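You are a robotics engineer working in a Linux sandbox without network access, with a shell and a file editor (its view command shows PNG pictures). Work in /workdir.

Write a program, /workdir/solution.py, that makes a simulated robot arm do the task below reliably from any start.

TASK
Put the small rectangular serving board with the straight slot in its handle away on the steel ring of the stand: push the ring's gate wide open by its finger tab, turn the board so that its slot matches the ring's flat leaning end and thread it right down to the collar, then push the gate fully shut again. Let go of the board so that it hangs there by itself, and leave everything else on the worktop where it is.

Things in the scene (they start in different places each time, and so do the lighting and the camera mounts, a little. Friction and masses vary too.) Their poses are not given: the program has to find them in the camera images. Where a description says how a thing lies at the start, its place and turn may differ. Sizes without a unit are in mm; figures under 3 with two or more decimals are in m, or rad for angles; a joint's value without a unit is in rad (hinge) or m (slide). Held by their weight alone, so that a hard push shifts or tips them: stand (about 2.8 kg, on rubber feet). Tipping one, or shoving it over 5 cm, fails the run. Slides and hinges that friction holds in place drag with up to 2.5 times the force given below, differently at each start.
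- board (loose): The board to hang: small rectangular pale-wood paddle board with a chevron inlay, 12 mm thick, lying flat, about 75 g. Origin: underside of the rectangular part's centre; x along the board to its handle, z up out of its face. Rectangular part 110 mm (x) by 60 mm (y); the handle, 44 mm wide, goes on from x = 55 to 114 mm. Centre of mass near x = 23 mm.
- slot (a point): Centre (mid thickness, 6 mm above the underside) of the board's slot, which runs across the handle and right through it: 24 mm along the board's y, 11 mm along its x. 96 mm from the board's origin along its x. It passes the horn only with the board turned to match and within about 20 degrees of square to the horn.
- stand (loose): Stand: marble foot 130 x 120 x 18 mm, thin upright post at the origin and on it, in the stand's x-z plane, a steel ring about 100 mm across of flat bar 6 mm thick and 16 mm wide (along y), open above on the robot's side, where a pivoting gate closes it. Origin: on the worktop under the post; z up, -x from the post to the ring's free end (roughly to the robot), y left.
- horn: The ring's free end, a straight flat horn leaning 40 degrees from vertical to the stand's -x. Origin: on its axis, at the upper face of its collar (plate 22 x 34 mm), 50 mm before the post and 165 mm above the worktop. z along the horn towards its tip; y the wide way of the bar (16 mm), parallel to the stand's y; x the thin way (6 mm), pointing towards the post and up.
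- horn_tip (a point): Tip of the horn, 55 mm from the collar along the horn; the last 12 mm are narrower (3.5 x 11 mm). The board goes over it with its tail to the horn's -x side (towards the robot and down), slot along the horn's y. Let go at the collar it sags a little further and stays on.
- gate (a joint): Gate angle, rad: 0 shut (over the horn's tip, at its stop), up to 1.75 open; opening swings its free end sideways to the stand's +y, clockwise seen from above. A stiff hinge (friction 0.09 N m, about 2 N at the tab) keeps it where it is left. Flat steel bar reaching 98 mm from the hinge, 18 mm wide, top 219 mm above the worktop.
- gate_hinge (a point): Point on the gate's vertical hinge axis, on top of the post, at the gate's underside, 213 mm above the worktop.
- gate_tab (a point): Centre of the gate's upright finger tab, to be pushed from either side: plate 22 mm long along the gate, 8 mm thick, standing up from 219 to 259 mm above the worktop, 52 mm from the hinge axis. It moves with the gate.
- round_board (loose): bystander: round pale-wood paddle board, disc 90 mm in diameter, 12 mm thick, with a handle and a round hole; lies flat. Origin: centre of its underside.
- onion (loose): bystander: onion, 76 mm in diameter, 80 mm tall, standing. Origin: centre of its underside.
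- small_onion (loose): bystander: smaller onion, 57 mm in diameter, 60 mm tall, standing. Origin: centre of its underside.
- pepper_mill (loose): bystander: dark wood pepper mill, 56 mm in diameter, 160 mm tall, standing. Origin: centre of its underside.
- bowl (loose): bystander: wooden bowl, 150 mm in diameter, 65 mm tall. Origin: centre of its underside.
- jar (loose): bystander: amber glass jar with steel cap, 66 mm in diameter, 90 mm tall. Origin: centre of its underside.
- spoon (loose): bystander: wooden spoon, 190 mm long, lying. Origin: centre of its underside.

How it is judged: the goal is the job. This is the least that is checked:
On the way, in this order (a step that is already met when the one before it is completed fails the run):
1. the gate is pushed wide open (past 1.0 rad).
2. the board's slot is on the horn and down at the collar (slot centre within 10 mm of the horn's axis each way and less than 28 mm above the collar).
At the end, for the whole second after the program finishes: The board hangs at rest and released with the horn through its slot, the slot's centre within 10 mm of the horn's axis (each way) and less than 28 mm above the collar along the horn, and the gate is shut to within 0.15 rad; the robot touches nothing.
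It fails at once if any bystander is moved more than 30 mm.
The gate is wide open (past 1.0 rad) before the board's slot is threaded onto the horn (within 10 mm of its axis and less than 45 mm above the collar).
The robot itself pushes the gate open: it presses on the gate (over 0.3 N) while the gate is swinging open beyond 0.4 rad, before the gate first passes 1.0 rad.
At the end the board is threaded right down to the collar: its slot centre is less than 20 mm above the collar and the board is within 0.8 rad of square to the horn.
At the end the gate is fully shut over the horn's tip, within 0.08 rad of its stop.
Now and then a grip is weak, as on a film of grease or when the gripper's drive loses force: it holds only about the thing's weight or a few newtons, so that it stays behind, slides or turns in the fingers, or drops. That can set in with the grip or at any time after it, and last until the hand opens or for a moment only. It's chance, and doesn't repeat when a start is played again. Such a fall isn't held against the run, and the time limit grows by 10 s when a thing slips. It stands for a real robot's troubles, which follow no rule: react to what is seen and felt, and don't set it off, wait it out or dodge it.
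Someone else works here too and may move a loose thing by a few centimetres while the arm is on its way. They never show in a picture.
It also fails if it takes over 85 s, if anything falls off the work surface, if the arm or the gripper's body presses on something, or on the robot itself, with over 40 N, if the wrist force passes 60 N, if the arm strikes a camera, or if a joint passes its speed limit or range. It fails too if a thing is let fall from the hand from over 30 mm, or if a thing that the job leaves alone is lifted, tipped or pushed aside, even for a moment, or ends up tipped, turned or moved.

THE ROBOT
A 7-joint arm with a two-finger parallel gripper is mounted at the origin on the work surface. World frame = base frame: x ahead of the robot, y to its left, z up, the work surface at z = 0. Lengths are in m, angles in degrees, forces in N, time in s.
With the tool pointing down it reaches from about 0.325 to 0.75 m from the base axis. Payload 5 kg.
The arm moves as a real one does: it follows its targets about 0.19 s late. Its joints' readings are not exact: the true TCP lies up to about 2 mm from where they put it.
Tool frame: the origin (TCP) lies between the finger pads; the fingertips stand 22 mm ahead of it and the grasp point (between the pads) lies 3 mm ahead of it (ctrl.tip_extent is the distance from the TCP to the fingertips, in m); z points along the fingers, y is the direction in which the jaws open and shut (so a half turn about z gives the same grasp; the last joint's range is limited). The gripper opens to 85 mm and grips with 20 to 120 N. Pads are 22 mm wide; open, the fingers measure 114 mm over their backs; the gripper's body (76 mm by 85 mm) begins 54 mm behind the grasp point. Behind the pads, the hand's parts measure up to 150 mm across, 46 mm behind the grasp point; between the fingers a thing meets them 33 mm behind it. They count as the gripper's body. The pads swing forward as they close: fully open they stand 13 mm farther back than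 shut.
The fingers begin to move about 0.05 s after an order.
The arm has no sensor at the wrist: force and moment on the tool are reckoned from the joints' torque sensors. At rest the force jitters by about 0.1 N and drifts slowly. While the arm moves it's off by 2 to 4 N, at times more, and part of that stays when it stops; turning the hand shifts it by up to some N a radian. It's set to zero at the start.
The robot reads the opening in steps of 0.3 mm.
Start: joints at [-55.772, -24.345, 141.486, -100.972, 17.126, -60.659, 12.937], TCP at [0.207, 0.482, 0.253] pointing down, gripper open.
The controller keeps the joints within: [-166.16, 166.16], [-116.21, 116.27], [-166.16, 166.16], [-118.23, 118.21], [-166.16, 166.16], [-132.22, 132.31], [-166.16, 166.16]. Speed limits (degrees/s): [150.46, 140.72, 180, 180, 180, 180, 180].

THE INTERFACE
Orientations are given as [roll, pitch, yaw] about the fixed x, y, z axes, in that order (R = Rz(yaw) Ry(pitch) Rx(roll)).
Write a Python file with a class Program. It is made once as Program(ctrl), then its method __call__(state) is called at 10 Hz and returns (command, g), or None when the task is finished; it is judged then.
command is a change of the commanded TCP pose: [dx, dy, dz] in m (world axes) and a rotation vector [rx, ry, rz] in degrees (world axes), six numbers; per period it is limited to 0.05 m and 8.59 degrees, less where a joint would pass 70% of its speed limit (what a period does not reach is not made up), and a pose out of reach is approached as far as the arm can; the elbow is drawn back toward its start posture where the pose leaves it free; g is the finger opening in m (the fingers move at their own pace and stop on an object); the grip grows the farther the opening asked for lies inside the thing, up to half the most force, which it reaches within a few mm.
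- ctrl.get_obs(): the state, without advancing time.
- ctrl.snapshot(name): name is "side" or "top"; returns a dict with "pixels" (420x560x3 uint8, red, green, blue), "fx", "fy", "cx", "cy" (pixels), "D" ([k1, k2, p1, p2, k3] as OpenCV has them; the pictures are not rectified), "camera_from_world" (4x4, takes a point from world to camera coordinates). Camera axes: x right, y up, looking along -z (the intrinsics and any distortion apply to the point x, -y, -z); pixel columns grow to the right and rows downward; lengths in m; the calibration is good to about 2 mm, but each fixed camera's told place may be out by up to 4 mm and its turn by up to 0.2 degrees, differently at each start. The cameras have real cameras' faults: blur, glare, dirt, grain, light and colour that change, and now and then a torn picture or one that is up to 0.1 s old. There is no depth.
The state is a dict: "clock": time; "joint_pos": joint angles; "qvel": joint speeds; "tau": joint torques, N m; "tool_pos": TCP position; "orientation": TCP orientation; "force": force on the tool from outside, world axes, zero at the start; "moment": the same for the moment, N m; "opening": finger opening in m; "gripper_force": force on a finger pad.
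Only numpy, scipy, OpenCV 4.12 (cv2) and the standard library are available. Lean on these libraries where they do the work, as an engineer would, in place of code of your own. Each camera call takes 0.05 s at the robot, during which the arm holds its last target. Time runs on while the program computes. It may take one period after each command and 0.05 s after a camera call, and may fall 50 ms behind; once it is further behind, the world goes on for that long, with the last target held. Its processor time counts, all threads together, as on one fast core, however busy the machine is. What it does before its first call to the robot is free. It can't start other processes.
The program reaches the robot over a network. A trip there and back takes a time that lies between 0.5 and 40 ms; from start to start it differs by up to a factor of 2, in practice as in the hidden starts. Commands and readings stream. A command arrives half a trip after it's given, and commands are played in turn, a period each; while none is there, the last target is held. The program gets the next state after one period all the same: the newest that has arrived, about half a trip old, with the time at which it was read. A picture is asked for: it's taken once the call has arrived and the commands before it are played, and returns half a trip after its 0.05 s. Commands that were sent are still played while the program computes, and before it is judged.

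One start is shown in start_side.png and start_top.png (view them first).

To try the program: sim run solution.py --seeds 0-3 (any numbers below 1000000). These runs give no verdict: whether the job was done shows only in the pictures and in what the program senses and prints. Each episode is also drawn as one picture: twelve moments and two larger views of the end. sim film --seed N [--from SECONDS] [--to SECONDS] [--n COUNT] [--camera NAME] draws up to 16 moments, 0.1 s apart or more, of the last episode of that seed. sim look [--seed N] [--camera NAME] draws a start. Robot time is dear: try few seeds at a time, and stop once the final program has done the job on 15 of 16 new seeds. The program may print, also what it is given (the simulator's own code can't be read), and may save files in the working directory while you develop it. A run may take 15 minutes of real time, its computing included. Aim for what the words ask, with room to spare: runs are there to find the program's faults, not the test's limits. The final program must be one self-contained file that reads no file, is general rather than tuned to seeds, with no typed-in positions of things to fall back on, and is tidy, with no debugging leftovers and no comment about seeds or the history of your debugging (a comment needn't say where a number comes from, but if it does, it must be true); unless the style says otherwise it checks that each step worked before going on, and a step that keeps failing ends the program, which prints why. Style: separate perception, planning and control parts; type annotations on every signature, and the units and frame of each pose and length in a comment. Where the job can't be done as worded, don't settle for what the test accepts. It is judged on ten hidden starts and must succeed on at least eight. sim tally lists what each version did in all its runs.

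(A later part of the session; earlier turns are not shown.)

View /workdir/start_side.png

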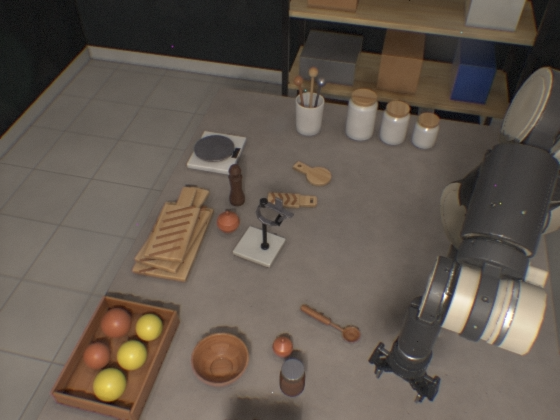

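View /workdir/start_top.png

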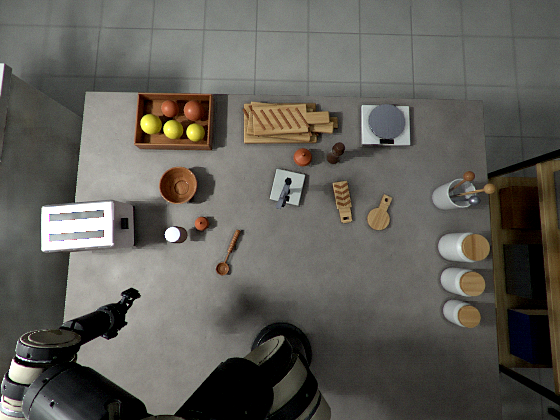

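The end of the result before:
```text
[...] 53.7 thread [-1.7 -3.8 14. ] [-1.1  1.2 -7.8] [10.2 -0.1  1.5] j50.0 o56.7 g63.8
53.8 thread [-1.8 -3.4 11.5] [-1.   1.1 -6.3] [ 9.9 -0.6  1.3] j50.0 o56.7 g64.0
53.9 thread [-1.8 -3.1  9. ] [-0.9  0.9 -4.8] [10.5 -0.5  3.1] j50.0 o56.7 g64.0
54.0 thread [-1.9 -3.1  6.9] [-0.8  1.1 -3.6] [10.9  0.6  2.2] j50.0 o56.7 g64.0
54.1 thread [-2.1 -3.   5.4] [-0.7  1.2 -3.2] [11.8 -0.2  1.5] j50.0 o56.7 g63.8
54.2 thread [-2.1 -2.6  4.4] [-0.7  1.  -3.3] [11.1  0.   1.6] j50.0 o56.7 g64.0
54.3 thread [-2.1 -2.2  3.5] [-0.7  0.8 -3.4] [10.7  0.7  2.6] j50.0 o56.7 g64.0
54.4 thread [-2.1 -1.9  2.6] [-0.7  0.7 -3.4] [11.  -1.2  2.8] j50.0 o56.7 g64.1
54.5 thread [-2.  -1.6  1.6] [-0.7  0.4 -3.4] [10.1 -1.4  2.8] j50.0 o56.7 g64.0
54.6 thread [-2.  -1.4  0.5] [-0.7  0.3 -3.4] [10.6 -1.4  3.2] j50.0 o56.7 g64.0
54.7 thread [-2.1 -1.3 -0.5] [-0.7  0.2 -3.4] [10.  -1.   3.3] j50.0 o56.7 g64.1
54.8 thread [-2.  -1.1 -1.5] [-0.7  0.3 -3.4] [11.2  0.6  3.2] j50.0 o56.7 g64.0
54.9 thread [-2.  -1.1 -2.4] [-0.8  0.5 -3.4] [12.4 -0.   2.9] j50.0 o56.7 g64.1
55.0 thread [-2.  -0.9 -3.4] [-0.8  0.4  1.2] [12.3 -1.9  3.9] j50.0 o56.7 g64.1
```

```bash
cd /workdir/dev; python3 tr.py 45182 16.6 17.4; cat > t2.py <<'E'
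exec(open('off.py').read().split('tiles=')[0])
for i in (3,7,8,9,10,0,1):
    e=Perception(C(pickle.load(open(f's{i}.pkl','rb'))));st,b,o=e.survey(0.);v=e.look();g=HANGING_GRIPS[1]
    for occ in([],[(e.hand,b@g.tool())]):
        r=e.find_raised_board(v,b@g.pivot(),b,np.radians([-6,0,6]),occ);print(i,f(b),r and (r[0]*1e3,np.degrees(r[1])))
for k,idx in(('50885',[-3]),('45182',[-10,-9,-8,-7,-6,-4])):
  L=pickle.load(open(f'runs/{k}.pkl','rb'))
  for t,im,cam,fw,T in L['looks']:
    if abs(T[2,2])<.99 or T[2,3]>.2 or T[2,3]<.14:continue
    v=View([{**cam,'pixels':im,'camera_from_world':fw}],.8,np.zeros(3));b=T@inv(g.tool());hid=v.silhouette((e.hand,T));ac=np.linalg.svd((b[:3,3]-v.eye)[None])[2][1:]
    def place(x):
        R=np.eye(4);R[:3,:3]=Rotation.from_rotvec(x[2:]).as_matrix();return pose(*x[:2]@ac)@b@g.pivot()@R@inv(g.pivot())
    x=np.zeros(5)
    for _ in range(4):x=x+refine(v,e.board,lambda y:place(x+y),(.001,.001,.03,.02,.02),hid)
    print(k,t,x[:2]@ac*1e3,np.degrees(x[2:]))
E
OMP_NUM_THREADS=1 python3 t2.py
```

```text
16.7  [ 504.1 -292.4   25.1] [-0.1 -0.2  7.3] [-0.9 -0.1  1.6] j50.0 o56.4 g56.3
16.8  [ 503.9 -292.5   25.2] [ 0.1 -0.1 22.2] [-1.   0.2  0.4] j50.0 o57.6 g31.9
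16.9  [ 503.1 -292.6   26.9] [ 0.9  0.  43. ] [-0.3  0.6 -1.1] j50.0 o58.3 g26.3
17.0  [ 501.7 -293.1   34.1] [ 2.3  0.5 65.8] [-0.6 -1.1 -2.2] j50.0 o58.3 g20.8
17.1  [ 501.8 -293.7   49.9] [ 2.2  1.1 80. ] [-1.2 -1.6 -1.9] j50.0 o57.6 g15.8
17.2 survey_again [ 503.1 -293.3   73.4] [ 0.8  0.7 64. ] [-0.4 -1.  -0.8] j78.0 o50.1 g0.0
17.3 survey_again [ 504.6 -292.5  101.5] [-0.6 -0.1 50.9] [-1.8 -1.2  0.1] j78.0 o53.5 g0.0
17.4 survey_again [ 506.9 -291.7  125.6] [-2.9 -0.9 49.3] [ 0.9 -0.1  0.8] j78.0 o67.7 g0.0
3 [ 561.1 -286.1  120.6] (array([ 0.127,  0.023, -0.005]), np.float64(0.028607513594387683))
3 [ 561.1 -286.1  120.6] (array([-1.579,  5.211, -5.301]), np.float64(-5.916779959765364))
7 [ 445.7 -289.3   18.2] (array([-0.209,  0.225, -0.252]), np.float64(-0.17454416959763047))
7 [ 445.7 -289.3   18.2] (array([-0.56 ,  0.338, -0.417]), np.float64(-0.255551047110486))
8 [ 537.9 -163.4  -30.9] (array([-0.273, -0.703,  0.61 ]), np.float64(1.9017955109331546))
8 [ 537.9 -163.4  -30.9] (array([-0.15 , -0.624,  0.558]), np.float64(-1.1984642668760606))
9 [472.6 -72.4  59.9] (array([-0.215,  0.132, -0.128]), np.float64(-0.8521126607851266))
9 [472.6 -72.4  59.9] (array([ 0.915,  0.585, -0.354]), np.float64(-0.5775190826003543))
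10 [ 501.8 -294.9   44.9] (array([ 0.036,  0.147, -0.135]), np.float64(-0.6322482491006461))
10 [ 501.8 -294.9   44.9] (array([-0.235,  0.165, -0.193]), np.float64(-0.5979110485890032))
0 [ 519.  -153.8  -77.9] (array([ 0.247, -0.453,  0.483]), np.float64(2.183048665772726))
0 [ 519.  -153.8  -77.9] (array([-0.302, -0.338,  0.293]), np.float64(0.09373058084433011))
1 [ 560.9 -236.  -126.9] (array([ 0.265, -0.397,  0.445]), np.float64(1.101286519127484))
1 [ 560.9 -236.  -126.9] (array([-1.145, -0.074, -0.056]), np.float64(3.2925724825052916))
50885  50.6 [ 1.298  1.752 -1.341] [ 5.024 -2.049 -0.527]
45182  32.4 [-1.836  3.102 -2.468] [ 4.66  -0.687 -2.749]
45182  33.2 [-1.949  2.98  -2.385] [ 4.014 -0.584 -2.825]
45182  34.9 [-2.153  3.183 -2.496] [ 3.916 -1.447 -2.364]
45182  38.6 [-1.337  3.874 -2.934] [ 3.82 -8.66 -2.45]
45182  40.1 [-2.113  3.074 -2.416] [ 3.633 -0.87  -2.812]
45182  41.1 [-1.948  3.118 -2.468] [ 3.342 -0.745 -3.05 ]
45182  41.1 [-2.142  3.257 -2.586] [ 3.162 -1.247 -2.44 ]
```

```bash
cd /workdir; PYTHONPATH=dev python3 - <<'E'
from ed import *
rep("        yield from arm.move((pose(z=0.045) @ tool, arm.CARRY))\n        yield from arm.move((tool, arm.NEAR * 0.7))","        yield from arm.move((pose(z=0.05) @ tool, arm.CARRY), (tool, arm.NEAR * 0.6))")
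rep("GATE_GAP = 0.036","GATE_GAP = 0.040");rep("TIP_AHEAD_ON_TAB = 0.0208","TIP_AHEAD_ON_TAB = 0.0205");rep("GATE_WIDE = 1.52","GATE_WIDE = 1.48")
rep("CARRY_LIFT =","SHOW_LIFT = 0.06  # how far above that the board is shown to the camera\nCARRY_LIFT =")
rep('''    free = elbow([on_horn(stand, ENTRY_HEIGHT + 0.02, entry_tilt, (s, 0)) for s in shifts], grip) > -115''','''    free = elbow([shown(stand, entry_tilt, shift) for shift in shifts], grip) > -115''')
rep('''@dataclass(frozen=True)
class HangPlan''','''def shown(stand: Array, tilt: float, shift: float) -> Array:
    """Board pose above the horn, and `shift` (m) past it, in which the side camera measures it."""
    return pose(z=SHOW_LIFT) @ on_horn(stand, ENTRY_HEIGHT, tilt, (shift, 0))


@dataclass(frozen=True)
class HangPlan''')
rep('''

class Mesh:''','''

class Mesh:''')
rep('''        Returns its shift square to the line of sight (m, world) and its pitch about the pivot.''','''        Returns its shift square to the line of sight (m, world) and its pitch about the pivot,
        or None if it is not within `reach` pixels.''')
rep("occluders: list[Part]) -> tuple[Array, float] | None:","occluders: list[Part], reach: int = 7) -> tuple[Array, float] | None:")
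rep("        reach, matches = 7, []  # pixels","        matches = []")
rep('''

# ----------------------------------------------------------------------------- planning''','''
    def measure_grip(self, view: View, board: Array, pivot: Array, hand: Part) -> tuple[Array | None, float]:
        """For a held board that the arm's readings put at `board`: its slot's displacement and its droop.

        The displacement (m, world) is None if the board has slipped too far for threading.
        """
        seen = self.find_raised_board(view, pivot, board, np.radians(np.arange(-6, 130, 6)), [hand])
        if seen is None:
            return None, np.pi / 2
        shift, droop = seen
        slot = (board @ SLOT)[:3, 3]
        moved = shift + transform(pivot @ pose(pitch=droop) @ inv(pivot), slot) - slot
        # One camera gives no depth: take the likeliest mix of the arm's and the camera's
        # errors (world axes) and of the board's slide, twist and droop in the fingers (its own).
        lever = np.linalg.norm(slot - pivot[:3, 3])
        in_hand = board[:3, :3] * [0.003, 0.035 * lever, (0.02 + max(abs(droop) - 0.06, 0)) * lever]
        precision = inv(np.diag([0.003, 0.003, 0.0012]) ** 2 + in_hand @ in_hand.T)
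        sight = slot - view.eye
        moved -= sight * (sight @ precision @ moved) / (sight @ precision @ sight)
        return (moved if abs(droop) < 0.14 and np.linalg.norm(moved) < 0.022 else None), droop

    def find_hung_board(self, view: View, stand: Array, hand: Part) -> float | None:
        """Height (m) above the collar at which the board hangs on the horn; None if it does not."""
        board = on_horn(stand, HORN_LENGTH / 3, 0)
        seen = self.find_raised_board(view, board @ SLOT, board, np.radians(np.arange(-45, 1, 5)), [hand], 12)
        if seen is None:
            return None
        horn_axis, sight = (stand @ HORN)[:3, 2], board[:3, 3] - view.eye
        (rise, _), miss, *_ = np.linalg.lstsq(np.column_stack([horn_axis, sight]), seen[0], rcond=None)
        return HORN_LENGTH / 3 + rise if miss[0] < 0.008 ** 2 else None


# ----------------------------------------------------------------------------- planning''')
between("def on_horn(","def shown(","")
rep('''

# --------------------------------------------------------------------------- perception''','''

def on_horn(stand: Array, height: float, tilt: float, offset: Sequence[float] = (0, 0)) -> Array:
    """Board pose with its underside `height` above the collar, lying `tilt` flatter than square.

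    `offset` (m) moves the slot along the horn's x and y.
    """
    return stand @ HORN @ pose(*offset, height + SLOT[2, 3], pitch=tilt) @ inv(SLOT)


# --------------------------------------------------------------------------- perception''')
between("    def run(self)","    # Looking",'''    def run(self) -> Steps:
        yield from self.open_gate()
        for _ in range(self.ATTEMPTS):
            try:
                plan = plan_hang(self.stand)
                yield from self.take_board(plan.grip)
                if not (yield from self.hang_board(plan)):
                    continue
            except BoardLost:
                print("The board slipped out of the fingers.")
            if (yield from self.check_board()):
                break
        else:
            raise TaskError("the board would not stay in the fingers until it was on the horn")
        yield from self.shut_gate()

''')
between("    def shut_gate","    # Taking the board",'''    def shut_gate(self) -> Steps:
        """Swing the gate nearly shut with the arm; the finger alone then feels for its stop."""
        arm = self.arm
        for _ in range(2):
            yield from self.straddle_tab()
            drag = yield from self.swing_gate(0.10)
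            stopped = False
            if drag > 0.3:
                for self.gate_angle in (0.10, -0.08):
                    arm.jaws = GATE_GAP
                    yield from arm.move((gate_hand(self.stand, self.gate_angle, -1), arm.SLOW))
                    while arm.jaws > 0.014 and not stopped:
                        arm.jaws -= 0.0015
                        yield from arm.wait(1)
                        stopped = arm.state["gripper_force"] > drag + 0.8
                    if stopped:
                        break
                arm.jaws, self.gate_angle = GATE_GAP, 0.0
            yield from self.leave_tab()
            if stopped:
                yield from arm.settle()
                return
        raise TaskError("the gate does not come to its stop")

''')
between("    def hang_board","class Program",'''    def hang_board(self, plan: HangPlan) -> Steps:
        """Thread the held board and let go; returns False if it had to be laid down again."""
        arm, grip = self.arm, plan.grip
        lift = [(self.raised(0.22), arm.CARRY)]
        for _ in range(3):
            show = shown(self.stand, plan.entry_tilt, plan.look_shift) @ grip.tool()
            above = [(pose(z=0.03) @ show, arm.CARRY)] if lift else []
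            yield from arm.move(*lift, *above, (show, arm.NEAR * 0.7))
            lift = []
            yield from arm.wait(1)
            view, board = self.eyes.look(), arm.tool @ inv(grip.tool())
            if self.update_stand(view, (self.eyes.board, board)) > 0.015:
                plan = plan_hang(self.stand, [grip])
            moved, droop = self.eyes.measure_grip(view, board, board @ grip.pivot(), self.hand_part())
            if moved is None or not arm.grips_firmly():
                print("The board has moved in the fingers.")
                yield from self.lay_board_down(grip, droop)
                return False
            # Board and stand were measured in one picture, so the camera's errors cancel here.
            if (yield from Threading(arm, pose(*-moved) @ self.stand, plan).run()):
                arm.carrying = False
                for arm.jaws in (self.LIGHT_JAWS, 0.0597, 0.060, 0.061, 0.066):
                    yield from arm.wait(1)
                return True
        raise TaskError("the slot does not go over the horn")

    def check_board(self) -> Steps:
        """After the board has left the hand: whether it hangs at the collar. If not, find where it lies."""
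        arm = self.arm
        arm.jaws = self.APPROACH_JAWS
        yield from arm.wait(2)
        if np.linalg.norm((arm.target - self.stand @ HORN)[:3, 3]) < 0.18:
            back = arm.target @ pose(z=-0.09)
            yield from arm.move((back, arm.NEAR), (self.beside_ring(), arm.CARRY * 0.7))
            for _ in range(3):
                view = self.eyes.look()
                self.update_stand(view, (self.eyes.board, on_horn(self.stand, 0, -0.35)))
                height = self.eyes.find_hung_board(view, self.stand, self.hand_part())
                if height is None:
                    break
                if height < 0.009:
                    return True
                yield from self.press_board_down(height)
            else:
                raise TaskError("the board is stuck part of the way down the horn")
        else:
            yield from arm.move((self.raised(self.HOVER_HEIGHT + 0.03), arm.CARRY))
        found, score = self.eyes.find_board(self.eyes.look(), None, [self.hand_part(), self.stand_part()])
        if score > self.eyes.SURE_SCORE:
            self.board = found
        else:
            yield from self.survey_again()
        return False

    def beside_ring(self) -> Array:
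        """TCP pose above the horn from which the side camera sees the whole stand."""
        return hand_down(self.stand @ pose(-0.04, 0, self.TRAVEL_HEIGHT))

    def press_board_down(self, height: float) -> Steps:
        """Slide a board that hangs too high to the collar, with a fingertip on each side of the horn."""
        arm = self.arm
        arm.jaws = 0.028

        def fingers(at: float) -> Array:
            leading_corner = transform(on_horn(self.stand, at, -0.3), np.array([SLOT[0, 3] + 0.004, 0, BOARD_THICKNESS]))
            return hand_down(pose(*leading_corner, yaw=yaw_of(self.stand))) @ pose(-PAD_HALF_WIDTH, 0, -0.0215)

        start = fingers(height + 0.012)
        yield from arm.move((pose(z=0.05) @ start, arm.NEAR), (start, arm.SLOW * 1.5))
        rest = yield from arm.mean_force()
        for at in np.arange(height + 0.012, -0.002, -0.0015):
            yield from arm.step(fingers(at))
            if np.linalg.norm(arm.state["force"] - rest) > 8:
                break
        yield from arm.move((pose(z=0.07) @ arm.tool, arm.NEAR), (self.beside_ring(), arm.NEAR))


''')
rep('''class Job:''','''class Threading:
    """Takes the held board from above the horn's tip down to the collar.

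    The grip gives way like a soft spring along the horn, so a snag is hardly felt in that
    direction. Sideways it is stiff, so the slot is centred by touching its walls.
    """

    CONTACT = 2.8  # force that stands out of the estimate's noise, N
    JAM = 7.0  # N; the stand begins to move at about 10
    FEELING_HEIGHT = HORN_SHOULDER + 0.002  # above the collar, with the narrow tip well inside the slot
    PLAY = np.array([0.0075, 0.013])  # of the tip in the slot along the horn's x and y, m
    FEELING_STEP = (0.0007, 0.001)  # m per period

    def __init__(self, arm: Arm, stand: Array, plan: HangPlan) -> None:
        """`stand` is the stand's pose as the arm's readings and the planned grip would put it."""
        self.arm, self.stand, self.plan = arm, stand, plan
        self.offset = np.zeros(2)  # of the slot along the horn's x and y, m
        self.rest = np.zeros(3)  # force reading out of contact, N, world axes

    def hand(self, height: float) -> Array:
        return on_horn(self.stand, height, self.plan.tilt(height), self.offset) @ self.plan.grip.tool()

    def force(self) -> Array:
        """Force on the board along the horn's axes, N."""
        return (self.arm.state["force"] - self.rest) @ (self.stand @ HORN)[:3, :3]

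    def slot(self) -> Array:
        """The slot's centre in the horn frame, from the arm's readings."""
        return (inv(self.stand @ HORN) @ self.arm.tool @ inv(self.plan.grip.tool()) @ SLOT)[:3, 3]

    def run(self) -> Steps:
        """Returns whether the board got to the collar; if not, it is above the tip again."""
        arm = self.arm
        yield from arm.move((self.hand(ENTRY_HEIGHT + 0.02), arm.NEAR * 0.6), (self.hand(ENTRY_HEIGHT + 0.003), arm.SLOW))
        self.rest = yield from arm.mean_force()
        for _ in range(2):
            yield from arm.move((self.hand(self.FEELING_HEIGHT), arm.SLOW * 0.6), settle=False)
            yield from arm.wait(2)
            found_x = yield from self.centre(0)
            found_y = yield from self.centre(1)
            if not found_x and found_y:
                found_x = yield from self.centre(0)
            if not (found_x and found_y):
                break
            if (yield from self.slide_down()):
                return True
        yield from arm.move((self.hand(ENTRY_HEIGHT + 0.02), arm.SLOW), settle=False)
        return False

    def centre(self, axis: int) -> Steps:
        """Touch the slot's two walls along one of the horn's axes and go to their middle, if both are there."""
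        arm, play, start = self.arm, self.PLAY[axis], self.offset[axis]
        walls = []
        for sign in (1, -1):
            push = 0.0
            while push < self.CONTACT and sign * (self.offset[axis] - start) < play + 0.005:
                self.offset[axis] += sign * self.FEELING_STEP[axis]
                yield from arm.step(self.hand(self.FEELING_HEIGHT))
                push = -sign * self.force()[axis]
            if push >= self.CONTACT:
                walls.append(self.slot()[axis])
            self.offset[axis] = walls[0] - play / 2 if len(walls) == 1 else np.mean(walls) if walls else start
            yield from arm.step(self.hand(self.FEELING_HEIGHT))
            yield from arm.wait(2)
        return len(walls) == 2 and 0.2 * play < walls[0] - walls[1] < play + 0.006

    def slide_down(self) -> Steps:
        """Follow the horn, yielding sideways, until the board presses lightly on the collar."""
        force = np.zeros(3)
        heights = np.concatenate([np.arange(self.FEELING_HEIGHT, 0.036, -0.0015), np.arange(0.035, -0.004, -0.0025)])
        for height in [*heights, *[heights[-1]] * 3]:
            yield from self.arm.step(self.hand(height))
            force = (force + self.force()) / 2
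            if np.linalg.norm(force) > self.JAM:
                return self.slot()[2] < SLOT[2, 3] + 0.006
            self.offset += np.clip(0.0002 * (force[:2] - np.clip(force[:2], -1.8, 1.8)), -0.0004, 0.0004)
        return True


class Job:''')
rep("    CONTACT = 3.0  # force that stands out of the estimate's noise, N\n","")
rep("def find_board(self, view: View, near: Array, occ","def find_board(self, view: View, near: Array | None, occ")
save()
h=open('dev/hook.py').read()
a=h.index('_th=Job');b=h.index('_call=')
h=h[:a]+'''_spy(Perception,'measure_grip',lambda r,a:[None if r[0] is None else r[0]*1e3])
_spy(Perception,'find_hung_board',lambda r,a:[r and round(r*1e3,1)])
_th=Threading.run
def _thread(self):
    _L.setdefault('thread',[]).append((len(_L['log']),self.stand,self.plan.grip.tool()));_stack.append('thread');t=_t();k=len(_L['log'])
    try:r=yield from _th(self)
    finally:_stack.pop()
    print(t,_t(),'THREAD',r,self.offset*1e3,'peak %.1f'%max(np.linalg.norm(l[1]['force']-self.rest) for l in _L['log'][k:]),np.round(self.arm.state['joint_pos']).astype(int));return r
Threading.run=_thread
_ce=Threading.centre
def _centre(self,a):
    r=yield from _ce(self,a);print(_t(),'      centre',a,r,self.offset*1e3);return r
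Threading.centre=_centre
'''+h[b:]
open('dev/hook.py','w').write(h)
E
dev/go 2-3
```

```text
seed 2: ran (58.85 s, 2.65 s of it while the program computed)
  peaks (forces smoothed over 0.04 s; joint_speed as a share of its limit): {'wrist_N': 22.07, 'joint_speed': 0.55}; upsets: ['board was moved 19 mm at 10.8 s']
  printed:
      0.0       find_stand [509.1  10.2 -14.1]
      0.0       find_board [ 494.8 -276.2 -129.3] 0.77
      0.0       find_board [ 496.2 -271.4 -129.7] 0.85
      4.2       find_stand [508.2   7.3 -13.9]
      1.9   5.4 straddle_tab  [-111  -23  132 -106   21  -68   26]
      5.4   8.4 swing_gate 1.8564466712996364 [-111  -41  120  -96   38  -66  103]
    plan [50. 12.  7.] 0.03
     11.3       find_board [ 511.7 -283.1 -129.9] 0.82
      9.2  11.3 hover_over_board  [-161  -45  144  -98   34  -49   96]
     11.3       staging [ 416.  -190.5  -12. ] Grip(along=0.023, lean=np.float64(0.0), flipped=False)
     11.3  14.3 grasp True [-165  -59  146  -94   45  -42   89]
     17.1  18.2 set_down  [-159  -44  164 -116   29  -24   -6]
     19.1       find_board [ 419.4 -191.5  -10. ] 0.81
     18.2  19.1 hover_over_board  [-153  -34  153 -113   25  -42   -3]
     19.1  22.3 grasp True [-165  -81  152  -60   32  -97   -7]
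     25.0       find_stand [508.4   7.2 -14.1]
     25.0       find_raised_board [-1.   1.2 -1.2] 1.6
     25.0       measure_grip [ 0.2  4.1 -1.2]
     31.7       centre 0 True [4.2 0. ]
     33.7       centre 1 True [4.2 2.7]
     25.0  36.3 THREAD True [4.2 2.7] peak 8.6 [-113  -73  106 -115   72  -84  -28]
     39.1       find_stand [508.3   7.2 -14.8]
     39.1       find_raised_board [ 6.8  1.  -0.3] -23.0
     39.1       find_hung_board 9.4
     39.1  45.3 press_board_down  [-105  -26  115  -99   25  -76   18]
     45.3       find_stand [508.2   7.2 -14.8]
     45.3       find_raised_board [ 6.8  0.8 -0.1] -22.9
     45.3       find_hung_board 9.5
     45.3  51.4 press_board_down  [-105  -20  121 -100   19  -75   26]
     51.4       find_stand [508.3   7.1 -14.9]
     51.4       find_raised_board [6.6 0.3 0.3] -23.0
     51.4       find_hung_board 10.3
     51.4  57.5 press_board_down  [-106  -17  126 -101   16  -75   30]
    Stopped: the board is stuck part of the way down the horn.
    log 9414
seed 3: ran (51.25 s, 2.6 s of it while the program computed)
  peaks (forces smoothed over 0.04 s; joint_speed as a share of its limit): {'wrist_N': 18.13, 'joint_speed': 0.54}; upsets: ['board was moved 25 mm at 9.7 s']
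  printed:
      0.0       find_stand [491.2 191.1   2.5]
      0.0       find_board [ 561.3 -285.   120.7] 0.79
      0.0       find_board [ 560.8 -287.6  120.4] 0.87
      3.0       find_stand [491.6 192.4   2.9]
      1.5   4.3 straddle_tab  [ -90  -24  131 -106   21  -65   30]
      4.3   7.3 swing_gate 1.7932970635592937 [-94 -42 123 -92  37 -67 108]
    plan [50.  9.  5.] 0.02
     10.7       find_board [ 548.6 -264.4  120.3] 0.87
      8.1  10.7 hover_over_board  [-164  -47  152  -87   25  -52   39]
     10.7       staging [ 488.9 -307.5   78. ] Grip(along=0.023, lean=np.float64(0.0), flipped=False)
     10.7  15.9 grasp True [-165  -53  160  -93   26  -38 -138]
     17.7  18.8 set_down  [-165  -56  150  -96   42  -39 -115]
     19.7       find_board [ 487.3 -308.5   78.6] 0.84
     18.8  19.7 hover_over_board  [-160  -47  142  -96   37  -49 -112]
     19.7  23.0 grasp True [-131  -90  135 -106   24  -29  -73]
     26.3       find_stand [491.5 192.    3.1]
     26.3       find_raised_board [ 3.1 -1.1  1.2] 1.1
     26.3       measure_grip [4.1 0.1 0.3]
     32.9       centre 0 True [2.2 0. ]
     35.0       centre 1 True [2.2 2. ]
     26.3  37.5 THREAD True [2.2 2. ] peak 7.7 [ -92  -68  111 -114   71  -77  -20]
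     40.5       find_stand [491.5 192.5   3. ]
     40.5       find_raised_board [ 7.7  4.2 -2.6] -22.9
     40.5       find_hung_board 6.9
     38.0  40.5 check_board True [-88 -43 101 -95  43 -81   3]
     43.1       find_stand [491.5 191.6   2.7]
     40.5  44.6 straddle_tab  [-91 -42 119 -93  39 -69 101]
     44.6  47.6 swing_gate 1.4779348591400776 [-101  -18  149 -107   13  -63   40]
     40.5  49.9 shut_gate  [ -95  -12  144 -101   10  -74   43]
    Done: the board hangs at the collar and the gate is shut.
    log 75601
seed 2 drawn, picture: /workdir/pics/film_20_2.png
seed 3 drawn, picture: /workdir/pics/film_20_3.png
2 run
```

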